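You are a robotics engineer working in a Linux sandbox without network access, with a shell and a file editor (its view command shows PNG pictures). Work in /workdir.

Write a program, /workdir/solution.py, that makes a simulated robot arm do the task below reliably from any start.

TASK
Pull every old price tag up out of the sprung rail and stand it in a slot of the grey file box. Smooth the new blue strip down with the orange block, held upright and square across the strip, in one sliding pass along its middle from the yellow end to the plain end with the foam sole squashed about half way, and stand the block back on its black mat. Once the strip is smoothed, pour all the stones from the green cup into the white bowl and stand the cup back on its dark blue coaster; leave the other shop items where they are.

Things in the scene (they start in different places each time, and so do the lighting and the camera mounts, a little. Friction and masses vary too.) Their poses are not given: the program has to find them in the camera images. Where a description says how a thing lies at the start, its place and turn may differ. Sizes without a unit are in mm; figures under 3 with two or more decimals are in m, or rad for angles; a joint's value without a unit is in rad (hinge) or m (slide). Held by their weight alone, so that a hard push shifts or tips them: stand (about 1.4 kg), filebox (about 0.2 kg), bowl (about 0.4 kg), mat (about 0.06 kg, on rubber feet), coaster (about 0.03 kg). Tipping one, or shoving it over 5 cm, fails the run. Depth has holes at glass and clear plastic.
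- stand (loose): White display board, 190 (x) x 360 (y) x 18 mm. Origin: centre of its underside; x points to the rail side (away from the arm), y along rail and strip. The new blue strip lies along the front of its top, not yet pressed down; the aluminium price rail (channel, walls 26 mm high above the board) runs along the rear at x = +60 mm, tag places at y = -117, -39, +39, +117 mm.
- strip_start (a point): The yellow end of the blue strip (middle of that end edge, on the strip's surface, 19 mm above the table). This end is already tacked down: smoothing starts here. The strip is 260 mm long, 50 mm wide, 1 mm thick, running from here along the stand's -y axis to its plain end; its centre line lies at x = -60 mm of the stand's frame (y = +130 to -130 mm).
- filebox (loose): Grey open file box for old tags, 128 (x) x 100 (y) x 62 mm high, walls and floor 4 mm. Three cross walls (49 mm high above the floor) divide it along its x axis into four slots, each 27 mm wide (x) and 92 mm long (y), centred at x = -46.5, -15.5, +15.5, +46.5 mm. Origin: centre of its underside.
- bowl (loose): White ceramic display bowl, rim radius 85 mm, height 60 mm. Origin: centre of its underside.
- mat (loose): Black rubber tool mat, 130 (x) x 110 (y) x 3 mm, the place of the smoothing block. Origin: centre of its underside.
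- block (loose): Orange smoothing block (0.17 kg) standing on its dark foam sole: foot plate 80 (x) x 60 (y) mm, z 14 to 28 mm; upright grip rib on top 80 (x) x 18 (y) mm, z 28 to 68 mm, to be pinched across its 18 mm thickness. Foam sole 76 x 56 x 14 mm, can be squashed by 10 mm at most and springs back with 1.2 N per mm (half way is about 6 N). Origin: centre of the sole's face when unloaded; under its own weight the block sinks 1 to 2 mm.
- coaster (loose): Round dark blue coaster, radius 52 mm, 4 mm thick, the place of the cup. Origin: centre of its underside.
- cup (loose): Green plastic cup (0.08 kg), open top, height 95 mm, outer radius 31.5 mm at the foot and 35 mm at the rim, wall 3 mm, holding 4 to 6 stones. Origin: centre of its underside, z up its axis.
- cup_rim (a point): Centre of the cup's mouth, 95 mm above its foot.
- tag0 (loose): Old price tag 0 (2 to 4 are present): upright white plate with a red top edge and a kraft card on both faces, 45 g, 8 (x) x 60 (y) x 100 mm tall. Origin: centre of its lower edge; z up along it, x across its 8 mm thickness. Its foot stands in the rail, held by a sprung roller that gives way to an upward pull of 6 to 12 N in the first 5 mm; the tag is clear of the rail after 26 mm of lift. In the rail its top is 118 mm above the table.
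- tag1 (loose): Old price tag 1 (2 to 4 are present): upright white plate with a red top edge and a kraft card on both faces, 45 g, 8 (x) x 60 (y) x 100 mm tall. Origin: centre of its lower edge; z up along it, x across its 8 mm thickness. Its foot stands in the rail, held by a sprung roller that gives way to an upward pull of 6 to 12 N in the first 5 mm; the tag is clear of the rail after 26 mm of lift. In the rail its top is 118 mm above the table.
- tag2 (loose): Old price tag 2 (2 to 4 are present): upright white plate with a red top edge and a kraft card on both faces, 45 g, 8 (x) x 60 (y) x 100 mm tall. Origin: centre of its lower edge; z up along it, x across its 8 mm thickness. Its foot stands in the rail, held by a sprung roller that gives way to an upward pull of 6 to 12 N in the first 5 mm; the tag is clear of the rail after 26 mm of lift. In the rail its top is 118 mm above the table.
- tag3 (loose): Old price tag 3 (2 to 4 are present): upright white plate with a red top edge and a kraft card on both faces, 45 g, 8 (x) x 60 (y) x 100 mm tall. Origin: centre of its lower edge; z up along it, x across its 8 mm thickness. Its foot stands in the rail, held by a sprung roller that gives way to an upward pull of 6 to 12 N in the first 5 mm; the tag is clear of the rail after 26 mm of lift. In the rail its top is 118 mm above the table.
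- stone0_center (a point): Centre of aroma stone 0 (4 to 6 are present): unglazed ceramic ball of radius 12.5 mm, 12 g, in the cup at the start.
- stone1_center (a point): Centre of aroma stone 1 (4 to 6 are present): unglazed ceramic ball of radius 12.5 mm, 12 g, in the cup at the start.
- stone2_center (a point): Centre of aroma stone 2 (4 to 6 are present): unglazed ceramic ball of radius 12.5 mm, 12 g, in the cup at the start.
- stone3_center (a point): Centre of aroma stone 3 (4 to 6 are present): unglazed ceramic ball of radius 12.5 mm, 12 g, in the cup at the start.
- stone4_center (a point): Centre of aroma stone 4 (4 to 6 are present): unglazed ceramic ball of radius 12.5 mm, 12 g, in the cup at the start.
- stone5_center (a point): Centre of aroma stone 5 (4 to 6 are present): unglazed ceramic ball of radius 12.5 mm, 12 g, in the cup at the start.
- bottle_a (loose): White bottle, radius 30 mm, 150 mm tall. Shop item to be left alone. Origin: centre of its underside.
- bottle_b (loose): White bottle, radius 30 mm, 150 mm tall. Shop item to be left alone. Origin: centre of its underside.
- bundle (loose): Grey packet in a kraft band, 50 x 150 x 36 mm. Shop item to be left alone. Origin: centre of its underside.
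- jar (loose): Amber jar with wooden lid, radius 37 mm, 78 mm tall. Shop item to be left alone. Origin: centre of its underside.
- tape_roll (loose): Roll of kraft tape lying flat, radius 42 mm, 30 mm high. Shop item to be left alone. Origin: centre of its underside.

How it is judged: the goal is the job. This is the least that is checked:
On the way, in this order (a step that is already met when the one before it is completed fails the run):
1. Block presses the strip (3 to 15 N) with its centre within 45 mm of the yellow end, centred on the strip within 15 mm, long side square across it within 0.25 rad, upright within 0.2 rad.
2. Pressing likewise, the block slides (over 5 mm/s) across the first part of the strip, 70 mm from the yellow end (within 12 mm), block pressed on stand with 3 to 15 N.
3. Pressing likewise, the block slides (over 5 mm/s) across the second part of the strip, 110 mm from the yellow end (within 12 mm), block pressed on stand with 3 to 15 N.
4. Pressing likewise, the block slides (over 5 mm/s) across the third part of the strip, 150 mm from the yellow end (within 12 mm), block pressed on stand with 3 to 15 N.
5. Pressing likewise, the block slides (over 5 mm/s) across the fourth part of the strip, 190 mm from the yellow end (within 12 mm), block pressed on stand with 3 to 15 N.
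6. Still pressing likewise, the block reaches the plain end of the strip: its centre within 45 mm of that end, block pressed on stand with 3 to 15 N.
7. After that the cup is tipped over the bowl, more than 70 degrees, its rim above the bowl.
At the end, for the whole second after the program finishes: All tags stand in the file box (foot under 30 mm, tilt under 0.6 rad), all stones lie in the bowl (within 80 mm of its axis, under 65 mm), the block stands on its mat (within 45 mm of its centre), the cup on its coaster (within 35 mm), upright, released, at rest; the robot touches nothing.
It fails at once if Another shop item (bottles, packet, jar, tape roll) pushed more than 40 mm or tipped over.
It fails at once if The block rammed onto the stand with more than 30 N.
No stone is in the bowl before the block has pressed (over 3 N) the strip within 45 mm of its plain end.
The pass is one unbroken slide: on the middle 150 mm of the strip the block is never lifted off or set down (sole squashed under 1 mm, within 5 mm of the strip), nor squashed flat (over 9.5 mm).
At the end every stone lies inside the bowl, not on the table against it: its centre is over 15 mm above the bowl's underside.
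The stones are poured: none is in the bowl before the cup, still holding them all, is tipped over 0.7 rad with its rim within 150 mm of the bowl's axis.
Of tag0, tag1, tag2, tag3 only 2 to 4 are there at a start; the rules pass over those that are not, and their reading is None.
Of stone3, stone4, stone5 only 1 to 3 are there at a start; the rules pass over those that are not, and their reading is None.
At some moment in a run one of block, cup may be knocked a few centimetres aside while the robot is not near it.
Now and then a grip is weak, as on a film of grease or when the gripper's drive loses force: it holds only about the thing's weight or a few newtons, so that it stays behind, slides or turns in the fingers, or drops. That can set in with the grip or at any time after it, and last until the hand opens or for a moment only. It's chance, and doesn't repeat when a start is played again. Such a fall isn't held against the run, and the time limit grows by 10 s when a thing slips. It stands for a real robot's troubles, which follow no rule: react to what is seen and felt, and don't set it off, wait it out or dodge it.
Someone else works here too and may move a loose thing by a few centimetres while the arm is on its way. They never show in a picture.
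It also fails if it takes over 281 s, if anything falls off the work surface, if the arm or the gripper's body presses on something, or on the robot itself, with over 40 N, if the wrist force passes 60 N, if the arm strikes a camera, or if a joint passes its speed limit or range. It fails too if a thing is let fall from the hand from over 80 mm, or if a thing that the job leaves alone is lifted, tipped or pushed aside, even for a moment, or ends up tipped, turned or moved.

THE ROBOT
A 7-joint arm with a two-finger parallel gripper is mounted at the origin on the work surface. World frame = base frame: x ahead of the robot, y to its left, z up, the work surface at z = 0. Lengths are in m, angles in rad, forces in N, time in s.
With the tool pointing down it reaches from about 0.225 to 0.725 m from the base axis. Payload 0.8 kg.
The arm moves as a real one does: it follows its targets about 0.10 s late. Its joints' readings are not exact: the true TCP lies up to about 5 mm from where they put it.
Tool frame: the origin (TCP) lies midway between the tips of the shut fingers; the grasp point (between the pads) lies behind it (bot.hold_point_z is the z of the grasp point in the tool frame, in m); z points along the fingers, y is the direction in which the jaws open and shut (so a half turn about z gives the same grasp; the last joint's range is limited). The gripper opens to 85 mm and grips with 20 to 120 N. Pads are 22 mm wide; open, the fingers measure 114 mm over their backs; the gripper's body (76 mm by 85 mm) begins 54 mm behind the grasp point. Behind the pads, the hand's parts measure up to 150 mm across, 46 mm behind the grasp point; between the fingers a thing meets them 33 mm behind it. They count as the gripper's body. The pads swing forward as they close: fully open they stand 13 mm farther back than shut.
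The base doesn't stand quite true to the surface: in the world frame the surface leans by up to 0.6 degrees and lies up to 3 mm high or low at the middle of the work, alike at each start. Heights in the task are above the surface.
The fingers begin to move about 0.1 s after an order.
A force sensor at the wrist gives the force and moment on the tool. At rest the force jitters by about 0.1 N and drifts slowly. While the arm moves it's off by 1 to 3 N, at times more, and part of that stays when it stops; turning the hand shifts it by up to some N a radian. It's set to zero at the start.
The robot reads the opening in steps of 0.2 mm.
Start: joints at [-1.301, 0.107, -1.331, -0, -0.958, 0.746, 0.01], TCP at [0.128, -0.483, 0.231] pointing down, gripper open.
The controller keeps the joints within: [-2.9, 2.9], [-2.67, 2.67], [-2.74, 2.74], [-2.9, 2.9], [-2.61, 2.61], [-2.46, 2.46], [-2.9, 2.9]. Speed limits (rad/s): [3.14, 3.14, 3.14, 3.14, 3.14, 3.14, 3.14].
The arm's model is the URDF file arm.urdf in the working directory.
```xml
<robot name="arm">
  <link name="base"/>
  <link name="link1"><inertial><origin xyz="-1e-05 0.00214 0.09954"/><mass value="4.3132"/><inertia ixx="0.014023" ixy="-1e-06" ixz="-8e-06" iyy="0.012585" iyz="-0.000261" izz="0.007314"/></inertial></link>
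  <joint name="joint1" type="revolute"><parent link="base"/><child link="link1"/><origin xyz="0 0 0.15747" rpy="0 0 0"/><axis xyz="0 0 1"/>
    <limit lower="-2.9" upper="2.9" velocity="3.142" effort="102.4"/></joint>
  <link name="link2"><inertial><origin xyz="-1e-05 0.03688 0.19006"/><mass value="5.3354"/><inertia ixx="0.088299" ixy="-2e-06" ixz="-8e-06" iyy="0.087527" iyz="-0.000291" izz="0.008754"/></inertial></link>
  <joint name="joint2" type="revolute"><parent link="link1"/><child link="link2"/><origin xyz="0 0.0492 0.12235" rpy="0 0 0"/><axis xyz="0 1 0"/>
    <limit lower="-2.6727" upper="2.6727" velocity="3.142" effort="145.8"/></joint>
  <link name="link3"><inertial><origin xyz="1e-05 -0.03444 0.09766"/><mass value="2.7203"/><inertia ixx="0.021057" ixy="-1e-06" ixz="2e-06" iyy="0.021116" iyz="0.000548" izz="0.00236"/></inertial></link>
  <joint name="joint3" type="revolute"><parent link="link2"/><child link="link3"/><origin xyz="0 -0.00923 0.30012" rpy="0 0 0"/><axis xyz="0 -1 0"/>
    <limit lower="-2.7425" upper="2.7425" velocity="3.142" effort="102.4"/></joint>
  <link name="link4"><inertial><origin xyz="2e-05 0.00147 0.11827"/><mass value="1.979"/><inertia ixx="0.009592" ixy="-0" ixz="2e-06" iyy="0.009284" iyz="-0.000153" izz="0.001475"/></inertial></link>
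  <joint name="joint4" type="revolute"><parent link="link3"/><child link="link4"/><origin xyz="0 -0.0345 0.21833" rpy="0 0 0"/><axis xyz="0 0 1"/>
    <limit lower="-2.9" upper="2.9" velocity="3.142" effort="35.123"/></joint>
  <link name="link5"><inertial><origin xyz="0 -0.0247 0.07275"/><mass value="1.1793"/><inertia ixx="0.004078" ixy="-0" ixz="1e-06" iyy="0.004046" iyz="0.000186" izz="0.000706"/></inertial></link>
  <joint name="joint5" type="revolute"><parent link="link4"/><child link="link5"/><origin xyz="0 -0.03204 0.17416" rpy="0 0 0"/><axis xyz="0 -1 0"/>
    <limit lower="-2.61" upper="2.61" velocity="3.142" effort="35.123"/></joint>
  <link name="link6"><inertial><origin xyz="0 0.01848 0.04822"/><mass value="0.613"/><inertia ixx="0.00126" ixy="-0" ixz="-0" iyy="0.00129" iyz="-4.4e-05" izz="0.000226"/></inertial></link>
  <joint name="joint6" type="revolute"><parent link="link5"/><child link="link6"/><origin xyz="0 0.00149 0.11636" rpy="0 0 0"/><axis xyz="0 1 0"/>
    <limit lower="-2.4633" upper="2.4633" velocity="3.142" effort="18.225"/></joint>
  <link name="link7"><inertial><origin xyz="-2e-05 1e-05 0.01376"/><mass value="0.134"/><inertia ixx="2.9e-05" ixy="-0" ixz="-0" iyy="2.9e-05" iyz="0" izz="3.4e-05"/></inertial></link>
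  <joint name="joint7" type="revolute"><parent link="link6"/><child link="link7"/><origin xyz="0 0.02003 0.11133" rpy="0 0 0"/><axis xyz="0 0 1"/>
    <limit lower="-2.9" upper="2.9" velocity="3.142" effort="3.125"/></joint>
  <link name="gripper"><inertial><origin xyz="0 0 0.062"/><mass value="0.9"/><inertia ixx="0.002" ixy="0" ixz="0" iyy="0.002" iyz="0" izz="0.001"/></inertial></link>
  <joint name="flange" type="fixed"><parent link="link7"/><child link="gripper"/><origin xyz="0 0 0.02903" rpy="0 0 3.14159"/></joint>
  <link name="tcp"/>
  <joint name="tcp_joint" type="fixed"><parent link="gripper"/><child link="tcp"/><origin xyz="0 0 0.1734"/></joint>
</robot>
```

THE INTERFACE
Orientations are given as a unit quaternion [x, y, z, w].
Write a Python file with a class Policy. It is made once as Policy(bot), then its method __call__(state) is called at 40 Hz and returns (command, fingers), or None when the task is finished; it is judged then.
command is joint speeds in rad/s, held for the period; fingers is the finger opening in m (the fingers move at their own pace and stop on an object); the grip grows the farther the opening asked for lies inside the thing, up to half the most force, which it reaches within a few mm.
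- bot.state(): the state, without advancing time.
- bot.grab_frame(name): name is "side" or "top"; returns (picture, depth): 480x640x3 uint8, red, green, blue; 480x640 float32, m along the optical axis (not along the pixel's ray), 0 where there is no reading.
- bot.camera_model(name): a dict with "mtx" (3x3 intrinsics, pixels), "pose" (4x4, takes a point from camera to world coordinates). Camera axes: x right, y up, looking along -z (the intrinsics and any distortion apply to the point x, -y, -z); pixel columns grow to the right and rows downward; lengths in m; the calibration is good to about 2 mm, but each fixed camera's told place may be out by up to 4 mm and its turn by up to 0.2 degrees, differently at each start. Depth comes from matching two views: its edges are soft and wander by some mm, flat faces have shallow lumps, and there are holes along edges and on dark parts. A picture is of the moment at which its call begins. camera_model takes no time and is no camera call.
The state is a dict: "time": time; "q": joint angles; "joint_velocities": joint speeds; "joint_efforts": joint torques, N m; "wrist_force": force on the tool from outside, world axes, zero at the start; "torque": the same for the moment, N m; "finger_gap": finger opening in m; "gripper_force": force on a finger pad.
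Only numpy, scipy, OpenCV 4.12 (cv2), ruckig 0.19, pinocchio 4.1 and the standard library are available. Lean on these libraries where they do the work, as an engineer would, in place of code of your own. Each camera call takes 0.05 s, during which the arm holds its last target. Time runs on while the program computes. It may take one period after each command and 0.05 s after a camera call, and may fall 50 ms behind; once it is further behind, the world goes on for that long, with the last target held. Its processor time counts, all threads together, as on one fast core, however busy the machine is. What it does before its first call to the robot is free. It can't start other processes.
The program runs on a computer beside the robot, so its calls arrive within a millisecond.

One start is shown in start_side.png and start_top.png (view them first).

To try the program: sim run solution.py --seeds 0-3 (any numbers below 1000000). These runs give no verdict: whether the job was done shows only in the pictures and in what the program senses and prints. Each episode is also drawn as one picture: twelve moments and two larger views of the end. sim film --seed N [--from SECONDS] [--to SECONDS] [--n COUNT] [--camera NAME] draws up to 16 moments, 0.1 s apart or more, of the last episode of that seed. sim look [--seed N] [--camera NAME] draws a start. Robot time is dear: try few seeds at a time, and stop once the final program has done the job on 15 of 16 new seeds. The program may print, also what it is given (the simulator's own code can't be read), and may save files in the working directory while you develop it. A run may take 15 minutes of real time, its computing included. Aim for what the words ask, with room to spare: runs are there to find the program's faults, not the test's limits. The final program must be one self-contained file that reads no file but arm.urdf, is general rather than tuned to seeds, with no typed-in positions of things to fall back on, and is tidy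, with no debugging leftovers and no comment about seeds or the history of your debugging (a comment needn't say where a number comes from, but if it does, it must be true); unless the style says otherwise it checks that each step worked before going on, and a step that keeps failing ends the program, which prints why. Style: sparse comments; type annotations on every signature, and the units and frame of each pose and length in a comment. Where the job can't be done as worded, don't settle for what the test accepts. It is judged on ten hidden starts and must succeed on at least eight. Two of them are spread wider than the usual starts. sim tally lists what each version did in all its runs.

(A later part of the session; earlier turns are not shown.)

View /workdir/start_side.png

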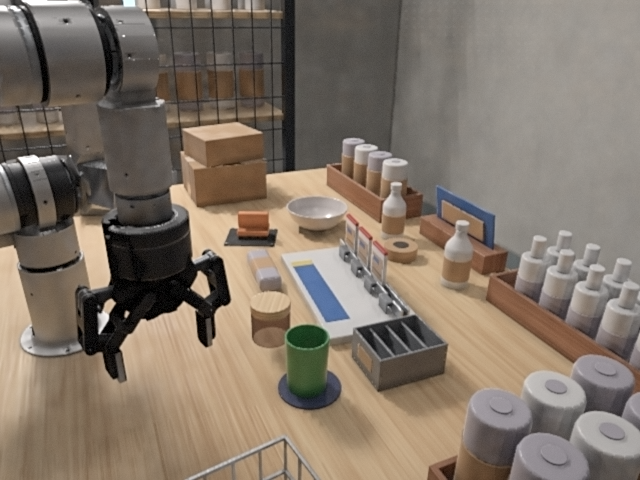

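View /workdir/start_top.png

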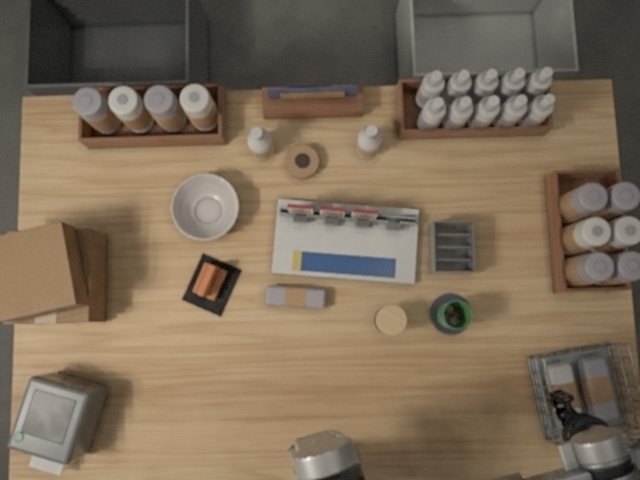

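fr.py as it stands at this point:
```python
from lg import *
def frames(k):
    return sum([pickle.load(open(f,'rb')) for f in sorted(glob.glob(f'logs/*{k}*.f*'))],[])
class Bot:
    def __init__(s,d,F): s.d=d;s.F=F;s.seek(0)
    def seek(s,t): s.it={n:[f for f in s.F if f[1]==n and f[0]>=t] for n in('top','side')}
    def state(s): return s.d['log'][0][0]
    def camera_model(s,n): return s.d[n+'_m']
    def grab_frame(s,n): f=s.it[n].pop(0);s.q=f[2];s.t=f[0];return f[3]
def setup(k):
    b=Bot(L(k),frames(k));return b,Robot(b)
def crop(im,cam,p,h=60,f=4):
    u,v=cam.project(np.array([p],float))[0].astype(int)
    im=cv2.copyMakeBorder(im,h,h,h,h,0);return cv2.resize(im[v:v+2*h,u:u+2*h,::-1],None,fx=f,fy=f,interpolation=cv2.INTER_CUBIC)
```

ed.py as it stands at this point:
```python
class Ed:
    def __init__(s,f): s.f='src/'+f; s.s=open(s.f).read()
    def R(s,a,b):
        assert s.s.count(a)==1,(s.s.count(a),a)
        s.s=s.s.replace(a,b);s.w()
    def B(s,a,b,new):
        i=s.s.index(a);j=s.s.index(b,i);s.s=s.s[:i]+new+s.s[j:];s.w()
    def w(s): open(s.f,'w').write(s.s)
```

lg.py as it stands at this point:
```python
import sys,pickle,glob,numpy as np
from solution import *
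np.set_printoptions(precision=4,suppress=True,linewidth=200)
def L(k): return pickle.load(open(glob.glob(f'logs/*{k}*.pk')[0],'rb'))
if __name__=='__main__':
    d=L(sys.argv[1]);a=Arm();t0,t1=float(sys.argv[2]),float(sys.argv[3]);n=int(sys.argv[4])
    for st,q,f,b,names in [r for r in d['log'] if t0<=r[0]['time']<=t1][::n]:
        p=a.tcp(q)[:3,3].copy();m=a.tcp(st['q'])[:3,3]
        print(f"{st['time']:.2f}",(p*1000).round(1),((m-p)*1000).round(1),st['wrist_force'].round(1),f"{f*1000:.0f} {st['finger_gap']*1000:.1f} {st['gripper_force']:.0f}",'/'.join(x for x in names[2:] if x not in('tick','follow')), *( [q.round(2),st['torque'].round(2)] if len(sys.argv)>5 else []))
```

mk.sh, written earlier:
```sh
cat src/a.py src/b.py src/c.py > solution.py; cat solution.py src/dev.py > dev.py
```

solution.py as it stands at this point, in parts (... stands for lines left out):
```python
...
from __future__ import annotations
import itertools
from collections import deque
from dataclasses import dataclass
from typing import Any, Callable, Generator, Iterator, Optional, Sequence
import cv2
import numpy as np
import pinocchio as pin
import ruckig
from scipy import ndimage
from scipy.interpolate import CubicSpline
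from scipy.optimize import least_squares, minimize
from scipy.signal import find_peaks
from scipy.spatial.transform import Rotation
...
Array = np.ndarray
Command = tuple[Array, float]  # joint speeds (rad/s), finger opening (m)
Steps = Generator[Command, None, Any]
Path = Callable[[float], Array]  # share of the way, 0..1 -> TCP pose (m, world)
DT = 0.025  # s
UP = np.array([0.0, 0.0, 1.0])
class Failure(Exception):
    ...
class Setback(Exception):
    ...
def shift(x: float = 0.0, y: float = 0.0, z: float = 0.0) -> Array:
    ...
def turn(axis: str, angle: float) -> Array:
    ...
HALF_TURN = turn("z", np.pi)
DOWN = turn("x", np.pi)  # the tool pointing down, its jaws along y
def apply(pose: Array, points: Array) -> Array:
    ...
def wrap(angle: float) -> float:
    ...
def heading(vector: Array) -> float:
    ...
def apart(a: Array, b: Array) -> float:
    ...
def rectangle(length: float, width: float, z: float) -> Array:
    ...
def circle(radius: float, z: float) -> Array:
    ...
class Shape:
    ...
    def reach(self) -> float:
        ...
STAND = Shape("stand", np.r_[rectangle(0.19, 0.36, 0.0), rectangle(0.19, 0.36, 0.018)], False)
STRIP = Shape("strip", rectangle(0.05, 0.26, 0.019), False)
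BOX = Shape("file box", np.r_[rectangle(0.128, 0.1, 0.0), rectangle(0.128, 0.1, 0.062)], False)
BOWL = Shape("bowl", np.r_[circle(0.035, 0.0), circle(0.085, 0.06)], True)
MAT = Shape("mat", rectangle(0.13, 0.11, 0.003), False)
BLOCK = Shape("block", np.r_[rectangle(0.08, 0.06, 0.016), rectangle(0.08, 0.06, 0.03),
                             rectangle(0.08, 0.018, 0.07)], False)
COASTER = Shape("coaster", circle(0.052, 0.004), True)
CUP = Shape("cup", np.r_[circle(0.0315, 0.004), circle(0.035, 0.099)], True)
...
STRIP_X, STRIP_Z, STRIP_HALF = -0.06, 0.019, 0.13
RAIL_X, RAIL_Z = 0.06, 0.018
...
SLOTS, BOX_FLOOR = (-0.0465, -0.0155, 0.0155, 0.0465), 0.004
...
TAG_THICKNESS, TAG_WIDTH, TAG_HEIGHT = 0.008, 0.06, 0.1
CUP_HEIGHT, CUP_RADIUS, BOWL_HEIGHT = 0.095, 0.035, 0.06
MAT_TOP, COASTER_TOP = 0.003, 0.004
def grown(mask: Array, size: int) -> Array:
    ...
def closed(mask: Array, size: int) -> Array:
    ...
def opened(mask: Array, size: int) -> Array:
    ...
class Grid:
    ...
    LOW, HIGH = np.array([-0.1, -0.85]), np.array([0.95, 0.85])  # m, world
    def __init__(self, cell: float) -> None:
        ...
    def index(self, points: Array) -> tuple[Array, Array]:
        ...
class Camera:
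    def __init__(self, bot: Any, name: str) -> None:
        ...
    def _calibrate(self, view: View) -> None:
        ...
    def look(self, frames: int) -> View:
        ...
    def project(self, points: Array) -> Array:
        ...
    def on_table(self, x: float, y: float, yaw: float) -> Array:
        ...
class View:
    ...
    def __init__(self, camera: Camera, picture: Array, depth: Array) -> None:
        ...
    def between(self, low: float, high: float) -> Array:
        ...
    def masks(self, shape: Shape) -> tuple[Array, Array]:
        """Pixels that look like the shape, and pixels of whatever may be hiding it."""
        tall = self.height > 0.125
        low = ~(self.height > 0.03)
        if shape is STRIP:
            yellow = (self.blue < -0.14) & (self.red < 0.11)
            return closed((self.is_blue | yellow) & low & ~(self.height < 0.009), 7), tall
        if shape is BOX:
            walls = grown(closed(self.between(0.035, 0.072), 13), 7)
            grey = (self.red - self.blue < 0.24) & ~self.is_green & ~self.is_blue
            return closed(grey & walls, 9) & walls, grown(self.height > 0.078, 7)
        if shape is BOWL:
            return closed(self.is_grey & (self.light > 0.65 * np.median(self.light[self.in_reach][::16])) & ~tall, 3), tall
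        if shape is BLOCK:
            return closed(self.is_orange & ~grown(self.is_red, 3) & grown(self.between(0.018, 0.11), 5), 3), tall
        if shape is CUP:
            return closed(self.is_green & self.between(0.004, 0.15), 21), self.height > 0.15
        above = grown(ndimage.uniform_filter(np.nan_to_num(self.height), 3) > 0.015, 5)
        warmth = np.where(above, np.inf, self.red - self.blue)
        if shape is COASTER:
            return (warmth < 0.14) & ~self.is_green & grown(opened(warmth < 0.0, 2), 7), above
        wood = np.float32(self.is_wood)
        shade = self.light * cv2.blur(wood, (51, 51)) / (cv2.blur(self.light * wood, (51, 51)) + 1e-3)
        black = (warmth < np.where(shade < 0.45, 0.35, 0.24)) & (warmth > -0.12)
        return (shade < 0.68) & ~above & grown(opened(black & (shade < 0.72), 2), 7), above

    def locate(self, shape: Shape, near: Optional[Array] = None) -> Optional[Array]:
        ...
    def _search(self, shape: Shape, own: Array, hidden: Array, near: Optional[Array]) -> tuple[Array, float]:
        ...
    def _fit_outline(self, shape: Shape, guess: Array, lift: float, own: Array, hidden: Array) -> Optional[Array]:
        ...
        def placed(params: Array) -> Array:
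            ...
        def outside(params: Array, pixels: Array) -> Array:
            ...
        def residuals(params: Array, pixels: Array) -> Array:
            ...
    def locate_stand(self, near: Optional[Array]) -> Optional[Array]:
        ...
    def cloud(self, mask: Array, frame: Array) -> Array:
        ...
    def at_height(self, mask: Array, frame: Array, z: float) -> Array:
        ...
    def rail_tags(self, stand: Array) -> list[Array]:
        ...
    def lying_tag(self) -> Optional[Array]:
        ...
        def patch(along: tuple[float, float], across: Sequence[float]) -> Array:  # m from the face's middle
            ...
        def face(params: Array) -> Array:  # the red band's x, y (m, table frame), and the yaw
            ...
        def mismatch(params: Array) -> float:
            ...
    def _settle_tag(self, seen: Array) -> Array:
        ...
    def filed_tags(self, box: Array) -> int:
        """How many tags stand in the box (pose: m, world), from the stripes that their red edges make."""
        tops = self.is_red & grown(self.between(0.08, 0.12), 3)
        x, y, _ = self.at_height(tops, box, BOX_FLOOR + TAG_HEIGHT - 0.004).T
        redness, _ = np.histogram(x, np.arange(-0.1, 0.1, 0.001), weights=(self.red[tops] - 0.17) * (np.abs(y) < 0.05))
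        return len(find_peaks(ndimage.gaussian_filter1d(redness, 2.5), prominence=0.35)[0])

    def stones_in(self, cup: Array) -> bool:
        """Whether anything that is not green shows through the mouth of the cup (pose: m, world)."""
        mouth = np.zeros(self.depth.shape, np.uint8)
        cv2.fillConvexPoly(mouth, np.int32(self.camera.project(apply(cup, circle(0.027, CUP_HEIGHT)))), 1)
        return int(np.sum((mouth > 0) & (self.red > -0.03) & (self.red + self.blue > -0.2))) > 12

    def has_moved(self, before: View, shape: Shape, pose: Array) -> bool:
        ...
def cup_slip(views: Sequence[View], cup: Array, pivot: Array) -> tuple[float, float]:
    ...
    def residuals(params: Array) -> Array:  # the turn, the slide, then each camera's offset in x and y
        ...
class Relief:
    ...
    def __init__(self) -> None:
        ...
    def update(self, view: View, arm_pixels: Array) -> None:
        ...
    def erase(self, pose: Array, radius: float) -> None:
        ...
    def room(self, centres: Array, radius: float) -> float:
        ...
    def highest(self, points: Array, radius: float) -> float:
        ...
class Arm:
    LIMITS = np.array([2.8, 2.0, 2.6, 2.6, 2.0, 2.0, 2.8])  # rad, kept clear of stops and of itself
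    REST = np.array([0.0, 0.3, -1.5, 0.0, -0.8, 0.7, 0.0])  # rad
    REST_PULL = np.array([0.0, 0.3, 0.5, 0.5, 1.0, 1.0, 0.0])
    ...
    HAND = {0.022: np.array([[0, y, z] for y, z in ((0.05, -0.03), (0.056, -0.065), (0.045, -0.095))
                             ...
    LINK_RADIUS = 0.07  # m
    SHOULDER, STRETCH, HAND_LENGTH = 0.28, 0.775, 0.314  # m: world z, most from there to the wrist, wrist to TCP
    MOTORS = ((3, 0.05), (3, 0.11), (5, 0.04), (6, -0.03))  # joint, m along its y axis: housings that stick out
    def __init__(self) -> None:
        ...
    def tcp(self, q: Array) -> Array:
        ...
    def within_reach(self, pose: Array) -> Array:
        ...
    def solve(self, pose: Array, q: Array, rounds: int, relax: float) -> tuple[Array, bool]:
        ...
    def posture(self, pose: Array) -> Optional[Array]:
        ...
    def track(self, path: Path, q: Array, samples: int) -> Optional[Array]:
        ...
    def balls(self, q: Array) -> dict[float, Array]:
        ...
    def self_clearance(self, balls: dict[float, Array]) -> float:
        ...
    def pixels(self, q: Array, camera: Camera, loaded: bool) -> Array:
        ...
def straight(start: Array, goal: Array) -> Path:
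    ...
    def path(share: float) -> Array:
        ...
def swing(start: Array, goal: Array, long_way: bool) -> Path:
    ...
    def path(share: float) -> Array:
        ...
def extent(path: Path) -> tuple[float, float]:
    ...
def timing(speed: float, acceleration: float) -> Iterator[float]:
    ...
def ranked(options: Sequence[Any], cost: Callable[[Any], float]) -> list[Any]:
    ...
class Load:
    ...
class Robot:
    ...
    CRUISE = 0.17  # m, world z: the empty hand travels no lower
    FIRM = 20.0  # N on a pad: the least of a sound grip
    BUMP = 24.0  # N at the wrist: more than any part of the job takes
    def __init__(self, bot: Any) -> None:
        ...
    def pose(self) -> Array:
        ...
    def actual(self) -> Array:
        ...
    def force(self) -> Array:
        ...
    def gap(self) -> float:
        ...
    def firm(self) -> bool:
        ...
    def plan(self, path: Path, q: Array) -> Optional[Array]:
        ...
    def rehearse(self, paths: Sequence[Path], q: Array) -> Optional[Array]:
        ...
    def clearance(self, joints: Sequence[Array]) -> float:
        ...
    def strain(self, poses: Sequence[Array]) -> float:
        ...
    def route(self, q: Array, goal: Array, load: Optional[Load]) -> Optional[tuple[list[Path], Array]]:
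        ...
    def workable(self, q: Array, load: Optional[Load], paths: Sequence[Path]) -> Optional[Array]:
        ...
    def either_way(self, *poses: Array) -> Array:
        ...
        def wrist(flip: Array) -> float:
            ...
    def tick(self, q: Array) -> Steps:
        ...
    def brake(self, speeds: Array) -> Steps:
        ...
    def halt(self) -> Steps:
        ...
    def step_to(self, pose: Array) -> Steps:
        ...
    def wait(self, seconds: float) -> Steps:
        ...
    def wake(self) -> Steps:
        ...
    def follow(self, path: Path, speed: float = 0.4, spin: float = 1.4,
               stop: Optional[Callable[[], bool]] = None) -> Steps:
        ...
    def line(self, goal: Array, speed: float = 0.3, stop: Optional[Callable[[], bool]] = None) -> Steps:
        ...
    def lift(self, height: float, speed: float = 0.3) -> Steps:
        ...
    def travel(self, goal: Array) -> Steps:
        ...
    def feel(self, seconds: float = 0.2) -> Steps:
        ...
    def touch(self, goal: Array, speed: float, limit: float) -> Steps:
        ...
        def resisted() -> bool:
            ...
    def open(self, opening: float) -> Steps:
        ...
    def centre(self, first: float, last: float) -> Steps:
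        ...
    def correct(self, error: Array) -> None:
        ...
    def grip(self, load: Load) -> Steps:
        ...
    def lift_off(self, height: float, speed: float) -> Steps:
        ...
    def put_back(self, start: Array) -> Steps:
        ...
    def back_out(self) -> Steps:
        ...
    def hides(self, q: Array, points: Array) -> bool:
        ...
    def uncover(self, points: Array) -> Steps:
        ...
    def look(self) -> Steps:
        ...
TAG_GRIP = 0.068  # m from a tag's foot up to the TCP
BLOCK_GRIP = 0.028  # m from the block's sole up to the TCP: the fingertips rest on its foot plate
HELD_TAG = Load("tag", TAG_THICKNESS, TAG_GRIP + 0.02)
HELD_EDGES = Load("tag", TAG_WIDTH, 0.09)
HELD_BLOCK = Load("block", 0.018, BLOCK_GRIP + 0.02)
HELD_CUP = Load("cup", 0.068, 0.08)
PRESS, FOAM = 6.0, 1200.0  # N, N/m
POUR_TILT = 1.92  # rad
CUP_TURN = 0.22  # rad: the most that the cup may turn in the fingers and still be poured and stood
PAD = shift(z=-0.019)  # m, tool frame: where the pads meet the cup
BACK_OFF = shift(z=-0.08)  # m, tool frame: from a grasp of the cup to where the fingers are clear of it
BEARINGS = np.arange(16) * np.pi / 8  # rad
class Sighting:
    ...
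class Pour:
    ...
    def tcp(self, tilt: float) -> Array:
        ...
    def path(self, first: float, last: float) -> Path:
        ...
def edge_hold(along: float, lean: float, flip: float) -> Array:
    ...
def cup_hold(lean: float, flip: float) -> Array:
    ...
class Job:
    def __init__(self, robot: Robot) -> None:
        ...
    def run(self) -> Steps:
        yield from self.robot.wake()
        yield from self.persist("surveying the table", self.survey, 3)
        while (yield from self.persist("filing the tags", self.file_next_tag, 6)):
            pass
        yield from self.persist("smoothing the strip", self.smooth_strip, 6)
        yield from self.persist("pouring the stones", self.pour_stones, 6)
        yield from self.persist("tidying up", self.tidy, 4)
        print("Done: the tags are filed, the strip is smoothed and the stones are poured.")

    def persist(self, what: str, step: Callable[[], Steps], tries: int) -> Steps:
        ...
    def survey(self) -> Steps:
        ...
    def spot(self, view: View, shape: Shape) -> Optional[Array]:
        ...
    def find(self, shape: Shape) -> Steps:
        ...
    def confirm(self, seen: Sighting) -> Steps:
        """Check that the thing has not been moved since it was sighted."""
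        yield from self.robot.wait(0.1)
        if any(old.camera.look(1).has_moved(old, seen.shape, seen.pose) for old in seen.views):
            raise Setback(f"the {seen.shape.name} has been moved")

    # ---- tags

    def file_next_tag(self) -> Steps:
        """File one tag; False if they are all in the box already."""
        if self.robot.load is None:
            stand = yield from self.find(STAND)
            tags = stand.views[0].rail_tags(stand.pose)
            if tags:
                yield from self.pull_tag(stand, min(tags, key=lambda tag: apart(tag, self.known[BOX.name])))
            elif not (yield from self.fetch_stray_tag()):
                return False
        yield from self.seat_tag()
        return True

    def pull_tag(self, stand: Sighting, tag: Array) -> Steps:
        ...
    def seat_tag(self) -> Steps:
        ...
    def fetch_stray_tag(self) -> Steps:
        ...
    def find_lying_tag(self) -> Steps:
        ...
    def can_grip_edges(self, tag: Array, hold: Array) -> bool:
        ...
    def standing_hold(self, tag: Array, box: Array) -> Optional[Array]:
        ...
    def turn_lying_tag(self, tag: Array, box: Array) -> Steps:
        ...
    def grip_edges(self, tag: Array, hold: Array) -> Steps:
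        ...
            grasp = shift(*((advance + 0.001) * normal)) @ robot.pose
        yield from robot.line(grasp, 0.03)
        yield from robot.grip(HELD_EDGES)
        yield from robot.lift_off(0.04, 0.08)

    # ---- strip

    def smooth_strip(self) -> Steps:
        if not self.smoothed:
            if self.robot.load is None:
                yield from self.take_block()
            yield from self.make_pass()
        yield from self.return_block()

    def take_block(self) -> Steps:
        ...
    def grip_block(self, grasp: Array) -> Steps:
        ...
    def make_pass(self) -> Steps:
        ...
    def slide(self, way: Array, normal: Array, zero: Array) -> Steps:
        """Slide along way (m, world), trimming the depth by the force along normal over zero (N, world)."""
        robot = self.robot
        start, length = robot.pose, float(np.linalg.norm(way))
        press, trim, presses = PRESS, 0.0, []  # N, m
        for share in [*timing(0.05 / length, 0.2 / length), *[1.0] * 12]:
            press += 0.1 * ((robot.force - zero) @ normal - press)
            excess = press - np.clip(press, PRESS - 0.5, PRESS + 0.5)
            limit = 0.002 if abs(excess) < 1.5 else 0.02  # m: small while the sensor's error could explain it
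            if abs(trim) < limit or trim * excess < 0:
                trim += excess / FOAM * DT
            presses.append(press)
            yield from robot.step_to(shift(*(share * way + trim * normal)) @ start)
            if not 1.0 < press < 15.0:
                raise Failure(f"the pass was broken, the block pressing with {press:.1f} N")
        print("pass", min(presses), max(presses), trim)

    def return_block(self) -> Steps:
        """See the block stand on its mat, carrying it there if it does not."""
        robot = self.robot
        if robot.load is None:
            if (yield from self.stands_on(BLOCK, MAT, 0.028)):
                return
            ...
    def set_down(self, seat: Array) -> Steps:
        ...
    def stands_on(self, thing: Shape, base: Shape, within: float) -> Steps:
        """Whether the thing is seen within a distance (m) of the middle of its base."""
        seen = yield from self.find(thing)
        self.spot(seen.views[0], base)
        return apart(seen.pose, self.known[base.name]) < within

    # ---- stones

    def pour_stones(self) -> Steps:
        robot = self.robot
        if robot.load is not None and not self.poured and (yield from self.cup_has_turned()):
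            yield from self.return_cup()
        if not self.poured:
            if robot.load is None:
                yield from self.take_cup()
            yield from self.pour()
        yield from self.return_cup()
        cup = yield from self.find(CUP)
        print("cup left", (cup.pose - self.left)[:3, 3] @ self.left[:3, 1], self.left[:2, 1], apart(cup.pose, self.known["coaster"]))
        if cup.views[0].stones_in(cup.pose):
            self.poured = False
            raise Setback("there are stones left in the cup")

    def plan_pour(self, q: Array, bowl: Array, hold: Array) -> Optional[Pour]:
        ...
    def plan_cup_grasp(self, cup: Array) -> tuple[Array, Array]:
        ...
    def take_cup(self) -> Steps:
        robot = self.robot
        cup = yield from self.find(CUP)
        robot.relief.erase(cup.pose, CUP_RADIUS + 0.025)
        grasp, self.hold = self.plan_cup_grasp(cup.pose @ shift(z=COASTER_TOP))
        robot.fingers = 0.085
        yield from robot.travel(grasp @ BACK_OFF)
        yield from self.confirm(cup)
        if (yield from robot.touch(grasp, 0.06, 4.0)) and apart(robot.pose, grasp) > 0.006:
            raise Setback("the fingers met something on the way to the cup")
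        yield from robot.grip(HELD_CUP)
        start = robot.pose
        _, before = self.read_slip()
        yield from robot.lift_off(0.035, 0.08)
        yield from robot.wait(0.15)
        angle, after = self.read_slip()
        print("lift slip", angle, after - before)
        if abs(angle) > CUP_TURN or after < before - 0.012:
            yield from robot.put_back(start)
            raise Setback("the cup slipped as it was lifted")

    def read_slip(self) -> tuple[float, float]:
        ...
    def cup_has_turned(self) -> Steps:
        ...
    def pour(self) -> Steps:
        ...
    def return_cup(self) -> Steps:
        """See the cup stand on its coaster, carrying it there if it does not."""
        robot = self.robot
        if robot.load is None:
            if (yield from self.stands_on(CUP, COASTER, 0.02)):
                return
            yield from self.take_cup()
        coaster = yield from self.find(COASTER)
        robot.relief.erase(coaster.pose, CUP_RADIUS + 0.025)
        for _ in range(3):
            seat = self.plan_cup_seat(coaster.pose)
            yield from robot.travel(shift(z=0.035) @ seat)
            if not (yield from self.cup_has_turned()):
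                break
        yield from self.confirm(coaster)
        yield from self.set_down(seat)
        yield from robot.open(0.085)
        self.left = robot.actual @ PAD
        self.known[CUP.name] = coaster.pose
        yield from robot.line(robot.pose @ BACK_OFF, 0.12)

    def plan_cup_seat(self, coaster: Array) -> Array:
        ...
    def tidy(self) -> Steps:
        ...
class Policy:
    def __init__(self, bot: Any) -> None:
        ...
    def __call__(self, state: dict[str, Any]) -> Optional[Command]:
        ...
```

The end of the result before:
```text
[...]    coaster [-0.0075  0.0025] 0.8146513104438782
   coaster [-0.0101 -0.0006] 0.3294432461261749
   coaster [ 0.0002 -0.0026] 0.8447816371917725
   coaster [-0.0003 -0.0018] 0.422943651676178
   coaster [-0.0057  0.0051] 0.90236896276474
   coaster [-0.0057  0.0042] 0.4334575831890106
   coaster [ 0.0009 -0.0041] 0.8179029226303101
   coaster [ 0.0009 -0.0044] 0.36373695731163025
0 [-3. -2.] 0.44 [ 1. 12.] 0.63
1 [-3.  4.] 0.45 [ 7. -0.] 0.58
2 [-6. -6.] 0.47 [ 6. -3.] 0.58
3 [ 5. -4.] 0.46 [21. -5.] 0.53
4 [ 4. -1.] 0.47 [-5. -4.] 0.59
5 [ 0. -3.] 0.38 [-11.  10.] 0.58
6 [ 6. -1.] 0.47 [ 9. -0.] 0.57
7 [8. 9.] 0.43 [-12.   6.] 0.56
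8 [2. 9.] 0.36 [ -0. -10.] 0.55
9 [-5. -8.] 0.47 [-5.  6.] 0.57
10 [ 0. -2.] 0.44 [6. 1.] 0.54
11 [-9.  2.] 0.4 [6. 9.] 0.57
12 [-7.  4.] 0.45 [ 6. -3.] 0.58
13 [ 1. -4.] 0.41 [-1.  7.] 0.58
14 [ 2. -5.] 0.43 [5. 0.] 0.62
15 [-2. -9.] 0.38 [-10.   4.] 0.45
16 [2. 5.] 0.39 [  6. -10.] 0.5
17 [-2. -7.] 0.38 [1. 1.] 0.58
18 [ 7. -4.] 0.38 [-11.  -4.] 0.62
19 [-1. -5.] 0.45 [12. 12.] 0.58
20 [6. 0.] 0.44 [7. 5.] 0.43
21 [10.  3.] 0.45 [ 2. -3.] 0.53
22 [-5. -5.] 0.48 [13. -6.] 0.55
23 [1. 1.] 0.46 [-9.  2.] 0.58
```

```bash
cd /workdir && cat > t11.py <<'E'
from fr import *
for k in ['28649','28652','28654','28653','11432','16040','17570','20601']:
    d=L(k);F=frames(k);b=Bot(d,F);r=Robot(b)
    v0=r.top.look(2);p0=v0.locate(BOWL)
    b.seek([f[0] for f in F if f[1]=='top'][-2]-1e-6);v=r.top.look(2);p=v.locate(BOWL,p0)
    o=[]
    for vv,pp in((v0,p0),(v,p)):
        if pp is None: o.append(None);continue
        P=vv.cloud(vv.valid,pp);z=P[np.hypot(P[:,0],P[:,1])<0.03,2];o.append((np.percentile(z,[10,50,80,90])*1000).round())
    print(k,*o)
E
python3 t11.py
```

```text
28649 [2. 5. 7. 9.] [13. 24. 28. 30.]
28652 [3. 6. 8. 9.] [10. 23. 29. 31.]
28654 [0. 4. 6. 8.] [ 5. 20. 27. 28.]
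28653 [ 3.  6.  9. 10.] [ 9. 22. 28. 30.]
11432 [2. 6. 8. 9.] [ 7. 20. 26. 29.]
16040 [3. 6. 8. 9.] [11. 24. 28. 31.]
17570 [2. 5. 7. 8.] [ 6. 20. 26. 28.]
20601 [ 3.  6.  9. 10.] [ 6. 17. 26. 29.]
```

```bash
cd /workdir && python3 - <<'E'
from ed import Ed
import re
a=Ed('a.py')
a.R("def stones_in(self","def stones_in_cup(self")
a.s=a.s.rstrip('\n')+'''

    def stones_in_bowl(self, bowl: Array) -> bool:
        """Whether there is a heap on the floor of the bowl (pose: m, world)."""
        x, y, z = self.cloud(self.between(-0.01, BOWL_HEIGHT), bowl).T
        return bool(np.mean(z[np.hypot(x, y) < 0.03] > 0.017) > 0.1)
'''
a.R('''            return closed(self.is_grey & (self.light > 0.65 * np.median(self.light[self.in_reach][::16])) & ~tall, 3), tall
''','''            bright = self.light > 0.65 * np.median(self.light[self.in_reach][::16])
            return closed(self.is_grey & bright & ~tall, 3), tall
''')
a.R('''        low = ~(self.height > 0.03)
        if shape is STRIP:
            yellow = (self.blue < -0.14) & (self.red < 0.11)
            return closed((self.is_blue | yellow) & low & ~(self.height < 0.009), 7), tall
''','''        if shape is STRIP:
            yellow = (self.blue < -0.14) & (self.red < 0.11)
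            return closed((self.is_blue | yellow) & (self.between(0.009, 0.03) | ~self.valid), 7), tall
''')
a.w()
c=Ed('c.py')
c.R('''        while (yield from self.persist("filing the tags", self.file_next_tag, 6)):
            pass
''','''        yield from self.file_tags()
''')
c.R('''    def file_next_tag(self)''','''    def file_tags(self) -> Steps:
        for _ in range(2 * len(SLOTS)):
            if not (yield from self.persist("filing the tags", self.file_next_tag, 6)):
                return
        raise Failure("the tags do not stay in the box")

    def file_next_tag(self)''')
c.R('''        if cup.views[0].stones_in(cup.pose):
            self.poured = False
            raise Setback("there are stones left in the cup")
''','''        if cup.views[0].stones_in_cup(cup.pose):
            self.poured = False
            raise Setback("there are stones left in the cup")
        bowl = yield from self.find(BOWL)
        if not bowl.views[0].stones_in_bowl(bowl.pose):
            raise Failure("the cup is empty but the stones are not in the bowl")
''')
c.R("        self.left = robot.actual @ PAD\n","")
c.R("        press, trim, presses = PRESS, 0.0, []  # N, m\n","        press, trim = PRESS, 0.0  # N, m\n")
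c.R("            presses.append(press)\n","")
c.R("before - 0.012","before - 0.016")
c.R('''        print("pass", min(presses), max(presses), trim)\n''',"")
c.s=re.sub(r' *print\("(seat|filed|block touch|reseat|press|block left|set down|lift slip|turn|cup left)".*\n','',c.s)
c.w()
E
sh mk.sh; grep -n "print" solution.py; awk 'length>120{print FILENAME": "FNR}' solution.py
cat > chk.py <<'E'
import ast,re
s=open('solution.py').read();t=ast.parse(s)
for n in ast.walk(t):
    if isinstance(n,ast.FunctionDef):
        if n.returns is None or any(a.annotation is None and a.arg!='self' for a in n.args.args+([n.args.vararg] if n.args.vararg else [])): print('unannotated',n.name)
names={n.name for n in ast.walk(t) if isinstance(n,(ast.FunctionDef,ast.ClassDef))}|{n.id for n in ast.walk(t) if isinstance(n,ast.Name)}|{n.attr for n in ast.walk(t) if isinstance(n,ast.Attribute) and isinstance(n.ctx,ast.Store)}|{a.asname or a.name for n in ast.walk(t) if isinstance(n,(ast.Import,ast.ImportFrom)) for a in n.names}
print([x for x in names if len(re.findall(r'\b'+re.escape(x)+r'\b',s))<2])
E
python3 chk.py; python3 -m pyflakes solution.py 2>&1 | head
cat > src/inj2.py <<'E'

def _skip(self):
    return False
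    yield
Job.file_next_tag = _skip
_S = dict(b=None, c=None, f=None, mode=None, done=False)
def INJ(s, st, r, names):
    t = st['time']
    if _S['mode'] is None:
        import fcntl
        with open('inj_count', 'a+') as fh:
            fcntl.flock(fh, fcntl.LOCK_EX); fh.seek(0); _S['mode'] = len(fh.read()) % 3; fh.write('x')
        print('mode', _S['mode'])
    m = _S['mode']
    if names[2:5] == ['smooth_strip', ['make_pass', 'return_block', 'make_pass'][m], 'travel'] and _S['b'] is None:
        _S['b'] = t + [1.2, 1.5, 0.5][m]; print('block drop', _S['b'])
    if _S['b'] and _S['b'] < t < _S['b'] + 0.3 and s.robot.load is HELD_BLOCK:
        return r[0], 0.0205
    key = [['pour_stones', 'pour', 'follow'], ['pour_stones', 'pour', 'travel'], ['pour_stones', 'return_cup', 'travel']][m]
    if names[2:5] == key and _S['c'] is None:
        _S['c'] = t + [0.2, 1.0, 1.0][m]; _S['f'] = st['finger_gap'] - 0.002; print('cup weak', _S['c'])
    if _S['c'] and t > _S['c'] and not _S['done']:
        if s.robot.load is None: _S['done'] = True; return r
        _S['f'] += np.clip((st['gripper_force'] - [2.0, 1.2, 0.6][m]) * 4e-6, -1e-5, 1e-4)
        return r[0], _S['f']
    return r
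E
rm -f inj_count; sh mk.sh; time sim run dev_inj2.py --seeds 14-16
```

```text
265:        """Best x, y (m, table frame) and yaw of the shape's footprint in the mask, and its score."""
500:            self.floors[radius] = ndimage.grey_dilation(self.top, footprint=squares <= radius ** 2,
1073:        print("Done: the tags are filed, the strip is smoothed and the stones are poured.")
1083:                print(f"{self.robot.state['time']:.1f} s, {what}: {setback}.")
1535:            print(f"Stopped: {failure}.")
['StopIteration', 'current_position', 'max_jerk', 'Policy', 'target_position', 'max_acceleration', 'max_velocity', 'annotations', '__call__']
solution.py:1193:9: local variable 'robot' is assigned to but never used
seed 14: ran (84.83 s, 1.56 s of it while the program computed)
  peaks (forces smoothed over 0.04 s; joint_speed as a share of its limit): {'wrist_N': 5.92, 'joint_speed': 0.48}; upsets: ['cup knocked at 49.1 s']
  printed:
    mode 2
    block drop 12.4917
    13.2 s, smoothing the strip: the block slipped out of the fingers.
    52.3 s, pouring the stones: the cup has been moved.
    cup weak 72.9083
    Done: the tags are filed, the strip is smoothed and the stones are poured.
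    log logs/1799229058_9095 84 frames 35 of 166 s real
seed 15: ran (154.26 s, 2.06 s of it while the program computed)
  peaks (forces smoothed over 0.04 s; joint_speed as a share of its limit): {'wrist_N': 9.19, 'joint_speed': 0.53}; upsets: ['cup knocked at 35.3 s']
  printed:
    mode 1
    block drop 29.8583
    30.6 s, smoothing the strip: the block slipped out of the fingers.
    38.6 s, smoothing the strip: the fingers met something on the way down to the block.
    cup weak 68.0583
    83.6 s, pouring the stones: the cup met no support.
    93.3 s, pouring the stones: the cup met no support.
    108.0 s, pouring the stones: the cup met no support.
    123.0 s, pouring the stones: the cup met no support.
    137.6 s, pouring the stones: the cup met no support.
    152.7 s, pouring the stones: the cup met no support.
    Stopped: pouring the stones went wrong 6 times running, for the reasons above.
    log logs/1799229058_9096 149 frames 66 of 278 s real
seed 16: ran (110.13 s, 1.76 s of it while the program computed)
  peaks (forces smoothed over 0.04 s; joint_speed as a share of its limit): {'wrist_N': 5.59, 'joint_speed': 0.49}; upsets: ['bowl was moved 20 mm at 3.6 s']
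  printed:
    mode 0
    block drop 12.7
    13.4 s, smoothing the strip: the block slipped out of the fingers.
    cup weak 62.658300000000004
    73.8 s, pouring the stones: the cup turned in the fingers.
    Done: the tags are filed, the strip is smoothed and the stones are poured.
    log logs/1799229058_9098 105 frames 45 of 210 s real
seed 14 drawn, picture: /workdir/pics/film_60_14.png
seed 15 drawn, picture: /workdir/pics/film_60_15.png
seed 16 drawn, picture: /workdir/pics/film_60_16.png
3 run

real	4m45.269s
user	0m0.029s
sys	0m0.012s
```

View /workdir/pics/film_60_15.png

```bash
cd /workdir && python3 lg.py 9096 67 95 16; sim film --seed 15 --from 67 --to 84 --n 16
```

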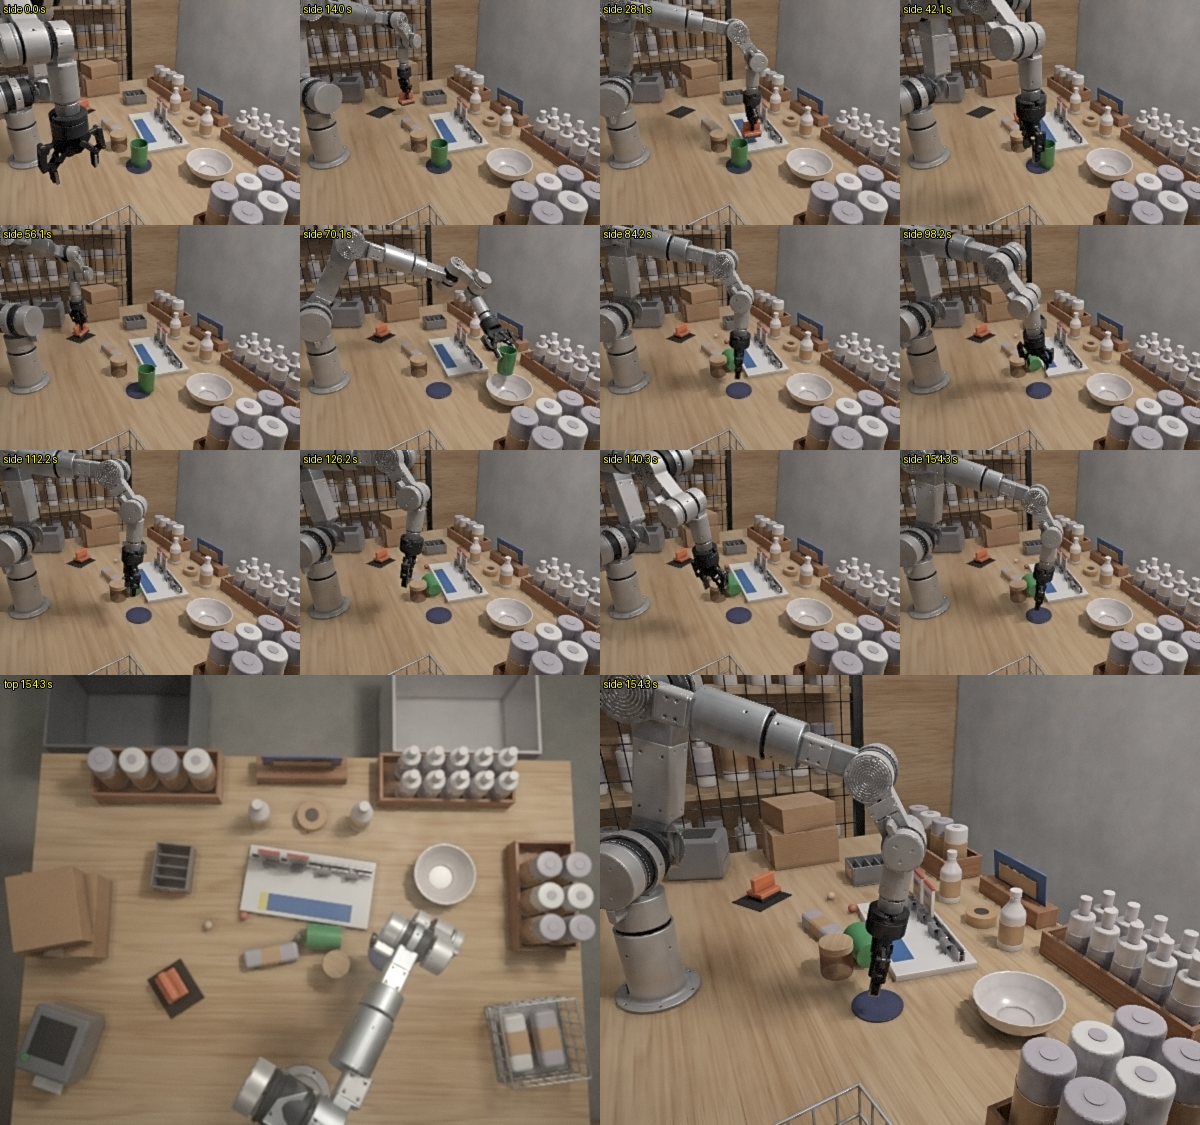

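```text
67.01 [ 402.2 -247.   107.2] [ 0.1 -0.  -0. ] [-0.1 -0.2 -0.7] 0 67.3 67 pour_stones/pour/find/look/wait
67.62 [ 402.2 -247.   138.6] [ -1.    0.1 -17.9] [-0.1  0.  -2.8] 0 67.3 67 pour_stones/pour/travel
68.02 [ 402.6 -247.1  162. ] [0.  0.2 0. ] [ 0.2 -0.1 -0.8] 0 67.3 67 pour_stones/pour/travel
68.42 [ 456.  -272.8  162. ] [-25.1  11.9   0.6] [-0.6 -1.4 -2.4] 0 67.3 67 pour_stones/pour/travel
68.82 [ 565.  -320.6  162. ] [-31.6  14.9  -1. ] [-1.8 -0.9  0.1] 0 68.1 37 pour_stones/pour/travel
69.22 [ 625.8 -344.7  162. ] [-8.9  3.6 -0.8] [ 0.1 -3.  -1.8] 0 69.2 5 pour_stones/pour/travel
69.62 [ 626.6 -345.   157.3] [0.4 0.4 3. ] [-0.1 -0.5 -1. ] 0 69.4 3 pour_stones/pour/travel
70.12 [ 627.1 -343.7  158.2] [-0.4 -0.7 -2.7] [ 0.3  0.6 -2.7] 0 69.6 2 pour_stones/pour
70.52 [ 629.9 -336.9  159.8] [-3.8 -2.8 -1.7] [-0.1 -1.  -1.1] 0 69.6 2 pour_stones/pour
70.92 [ 631.8 -332.4  154.2] [-5.9 -2.3 -0.6] [-0.3 -0.8 -2.1] 0 69.6 1 pour_stones/pour
71.32 [ 632.  -331.9  152.2] [-4.  -0.8 -2.6] [-0.2  0.1 -0.8] 0 69.6 1 pour_stones/pour/cup_has_turned/wait
71.88 [ 632.  -331.9  161.8] [ 0.5 -0.4 -3.9] [ 0.5 -0.7 -0.9] 0 69.6 1 pour_stones/pour/return_cup/find/uncover/travel
72.28 [ 630.9 -307.2  162.6] [  1.5 -17.    1.3] [ 0.  -0.6 -1.7] 0 69.6 1 pour_stones/pour/return_cup/find/uncover/travel
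72.68 [ 615.1 -201.8  165. ] [  8.1 -30.4   1.3] [ 0.7  1.  -1.9] 0 69.6 1 pour_stones/pour/return_cup/find/uncover/travel
73.08 [579.7 -98.5 167.6] [ 13.2 -26.2   2.7] [ 1.8 -1.1 -0.2] 0 69.6 1 pour_stones/pour/return_cup/find/uncover/travel
73.48 [532.7 -16.3 170. ] [ 13.7 -16.4   3.9] [-0.8  2.  -2.5] 0 69.6 1 pour_stones/pour/return_cup/find/uncover/travel
73.88 [519.7   1.4 170.6] [1.  0.4 1.9] [-0.3 -0.3 -1.8] 0 69.6 1 pour_stones/pour/return_cup/find/look/wait
74.48 [517.6  -6.  169.6] [1.1 4.7 0.1] [-0.3 -0.5 -1. ] 0 69.6 1 pour_stones/pour/return_cup/travel
74.88 [502.6 -49.8 163.2] [ 5.3 16.5  0.5] [0.1 1.2 0.3] 0 69.6 1 pour_stones/pour/return_cup/travel
75.28 [ 475.5 -106.8  154.3] [ 9.7 17.2  0.2] [-1.6 -1.8 -2.9] 0 69.6 1 pour_stones/pour/return_cup/travel
75.68 [ 442.3 -158.1  145.4] [12.9 14.2 -0. ] [-1.7  0.3  1.1] 0 69.6 0 pour_stones/pour/return_cup/travel
76.08 [ 404.3 -202.5  136.5] [13.5 10.7 -1.4] [-1.8 -0.1  0.2] 0 69.4 0 pour_stones/pour/return_cup/travel
76.48 [ 380.5 -225.2  131.4] [ 5.5  0.9 -3.3] [ 0.2 -0.1  0.6] 0 69.4 0 pour_stones/pour/return_cup/travel
76.88 [ 378.4 -227.   126.1] [0.9 0.1 3.5] [ 0.  -0.   0.5] 0 69.2 0 pour_stones/pour/return_cup/travel
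77.28 [ 378.4 -227.   100.6] [-0.7  0.6  0.8] [0.1 0.3 0.6] 0 69.2 0 pour_stones/pour/return_cup/travel
77.83 [ 378.4 -227.   109.4] [ 0.1  0.  -8.2] [ 0.2  0.4 -0.2] 0 69.2 0 pour_stones/pour/return_cup/travel
78.23 [ 379.1 -227.3  113.3] [ 0.1 -0.2 -0.1] [-0.4  0.6  0.2] 0 69.0 0 pour_stones/pour/return_cup/travel
78.63 [ 383.6 -229.2  113.3] [-1.6  0.4  2.7] [-1.1  0.1  1.3] 0 69.0 0 pour_stones/pour/return_cup/travel
79.03 [ 384.3 -229.4  110.3] [-0.2 -0.   4.2] [ 0.2  0.1 -0.1] 0 68.8 0 pour_stones/pour/return_cup/travel
79.43 [ 384.3 -229.4   99.1] [-0.2  0.2 -0.2] [ 0.6  0.1 -0.2] 0 68.8 0 pour_stones/pour/return_cup/cup_has_turned/wait
80.03 [ 384.3 -229.4   99.1] [ 0.1 -0.1 -0.1] [-0.1  0.1  0.2] 0 68.8 0 pour_stones/pour/return_cup/set_down/touch/feel
80.43 [ 384.3 -229.4   86.5] [-0.   0.1  4.6] [-0.4  0.   1.1] 0 68.6 0 pour_stones/pour/return_cup/set_down/touch/line
80.83 [ 384.3 -229.4   76.1] [-0.3  0.2  0.1] [ 0.1  0.1 -0.3] 0 68.6 0 pour_stones/pour/return_cup/set_down/touch/wait
81.23 [ 384.3 -229.4   76.1] [ 0.2 -0.  -0.1] [ 0.1 -0.2  0.2] 0 68.4 0 pour_stones/pour/return_cup/set_down/touch/feel
81.63 [ 384.3 -229.4   70.9] [ 0.1 -0.   1.8] [-0.3 -0.   0.6] 0 68.4 0 pour_stones/pour/return_cup/set_down/touch/line
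82.03 [ 384.3 -229.4   64.9] [ 0.2 -0.   1.7] [ 0.1 -0.2  0.2] 0 68.2 0 pour_stones/pour/return_cup/set_down/touch/line
82.43 [ 384.3 -229.4   58.9] [ 0.2 -0.   1.7] [ 0.4 -0.3  0.4] 0 68.2 0 pour_stones/pour/return_cup/set_down/touch/line
82.83 [ 384.3 -229.4   52.9] [ 0.2 -0.   1.7] [ 0.3  0.1 -0.2] 0 68.2 0 pour_stones/pour/return_cup/set_down/touch/line
83.23 [ 384.3 -229.4   46.9] [ 0.2 -0.1  1.8] [0.  0.2 0.6] 0 68.1 0 pour_stones/pour/return_cup/set_down/touch/line
83.63 [ 384.3 -229.4   46.5] [ 0.1 -0.1 -0.4] [-0.2  0.3  0.3] 0 68.1 0 back_out/lift/line
84.03 [ 384.3 -229.4   75.4] [ 0.8 -0.6 -7. ] [-1.  -0.9 -0.1] 0 67.9 0 back_out/lift/line
84.53 [ 384.3 -229.4   79.3] [-0.2  0.  -3.3] [0.1 0.  0. ] 0 67.9 0 pour_stones/pour/find/uncover/travel
84.93 [ 384.3 -229.4  113.2] [ 1.3 -0.9 -3.3] [-0.7 -0.2  1.8] 0 67.9 0 pour_stones/pour/find/uncover/travel
85.33 [ 367.3 -228.5  130.9] [ 11.7  -0.9 -10.8] [ 0.5 -0.4  0.2] 0 67.7 0 pour_stones/pour/find/uncover/travel
85.73 [ 330.2 -224.5  170.2] [ 6.1 -1.7 -2.4] [0.9 0.2 0.9] 0 67.7 0 pour_stones/pour/find/uncover/travel
86.28 [ 327.2 -222.7  170.6] [ 2.8 -1.8  0.3] [-0.1 -0.2  0.4] 0 67.5 0 pour_stones/pour/return_cup/find/uncover/travel
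86.68 [ 266.4 -181.   170.6] [ 22.5 -16.2   0.4] [ 1.  -0.8  0.1] 0 67.5 0 pour_stones/pour/return_cup/find/uncover/travel
87.08 [ 230.8 -156.7  170.6] [ 2.  -1.9  1.6] [-0.6  1.   0.2] 0 67.5 0 pour_stones/pour/return_cup/find/uncover/travel
87.63 [ 238.8 -161.   167.5] [-7.6  4.2  2.1] [-0.6  0.1  0.8] 0 67.3 0 pour_stones/pour/return_cup/travel
88.03 [ 318.6 -201.   137. ] [-30.   14.5   9.6] [ 0.5 -0.5  1.1] 0 67.3 0 pour_stones/pour/return_cup/travel
88.43 [ 382.3 -228.7  113.4] [-11.3   5.2  -1.5] [-0.3  0.  -0.1] 0 67.1 0 pour_stones/pour/return_cup/travel
88.83 [ 384.  -229.4  103.6] [-0.   0.3  6.4] [-0.1  1.5  0.5] 0 67.1 0 pour_stones/pour/return_cup/travel
89.33 [ 384.  -229.4   99.1] [ 0.4 -0.1  0.3] [ 0.4  0.4 -0.2] 0 66.9 0 pour_stones/pour/return_cup/confirm/wait
89.83 [ 384.  -229.4   98.2] [ 0.3 -0.1  1.1] [-0.1  0.1  0.2] 0 66.9 0 pour_stones/pour/return_cup/set_down/touch/line
90.23 [ 384.  -229.4   82.5] [ 0.  -0.   4.4] [ 0.4 -0.1  0.3] 0 66.9 0 pour_stones/pour/return_cup/set_down/touch/line
90.63 [ 384.  -229.4   76.1] [ 0.1 -0.1 -0. ] [ 0.6 -0.   0.5] 0 66.7 0 pour_stones/pour/return_cup/set_down/touch/wait
91.03 [ 384.  -229.4   75.4] [ 0.3 -0.1  0.7] [-0.2  0.2  0.3] 0 66.7 0 pour_stones/pour/return_cup/set_down/touch/line
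91.43 [ 384.  -229.4   69.4] [ 0.2 -0.1  1.8] [ 0.4 -0.1 -0.2] 0 66.6 0 pour_stones/pour/return_cup/set_down/touch/line
91.83 [ 384.  -229.4   63.4] [ 0.2 -0.1  1.7] [-0.2 -0.5  0.2] 0 66.6 0 pour_stones/pour/return_cup/set_down/touch/line
92.23 [ 384.  -229.4   57.4] [ 0.2 -0.1  1.7] [-0.2 -0.2  0.3] 0 66.6 0 pour_stones/pour/return_cup/set_down/touch/line
92.63 [ 384.  -229.4   51.4] [ 0.2 -0.1  1.7] [-0.2  0.   0.7] 0 66.4 0 pour_stones/pour/return_cup/set_down/touch/line
93.03 [ 384.  -229.4   46.1] [ 0.2 -0.1  1. ] [ 0.  -0.2  0.3] 0 66.4 0 pour_stones/pour/return_cup/set_down/touch/line
93.43 [ 384.  -229.4   51. ] [ 0.3 -0.1 -4.8] [0.  0.2 0.2] 0 66.2 0 back_out/lift/line
93.83 [ 384.  -229.4   76.1] [ 1.2 -0.7 -0.9] [ 0.3 -0.5  0.6] 0 66.2 0 back_out/lift/line
94.33 [ 384.  -229.4   88.5] [ -0.9   0.4 -10.4] [-0.5  0.3 -0.1] 0 66.2 0 pour_stones/return_cup/find/uncover/travel
94.73 [ 384.  -229.5  112.7] [ 1.  -0.6  0.4] [-0.1 -0.2  0.8] 0 66.0 0 pour_stones/return_cup/find/uncover/travel
picture: /workdir/pics/part_0_15.png
```

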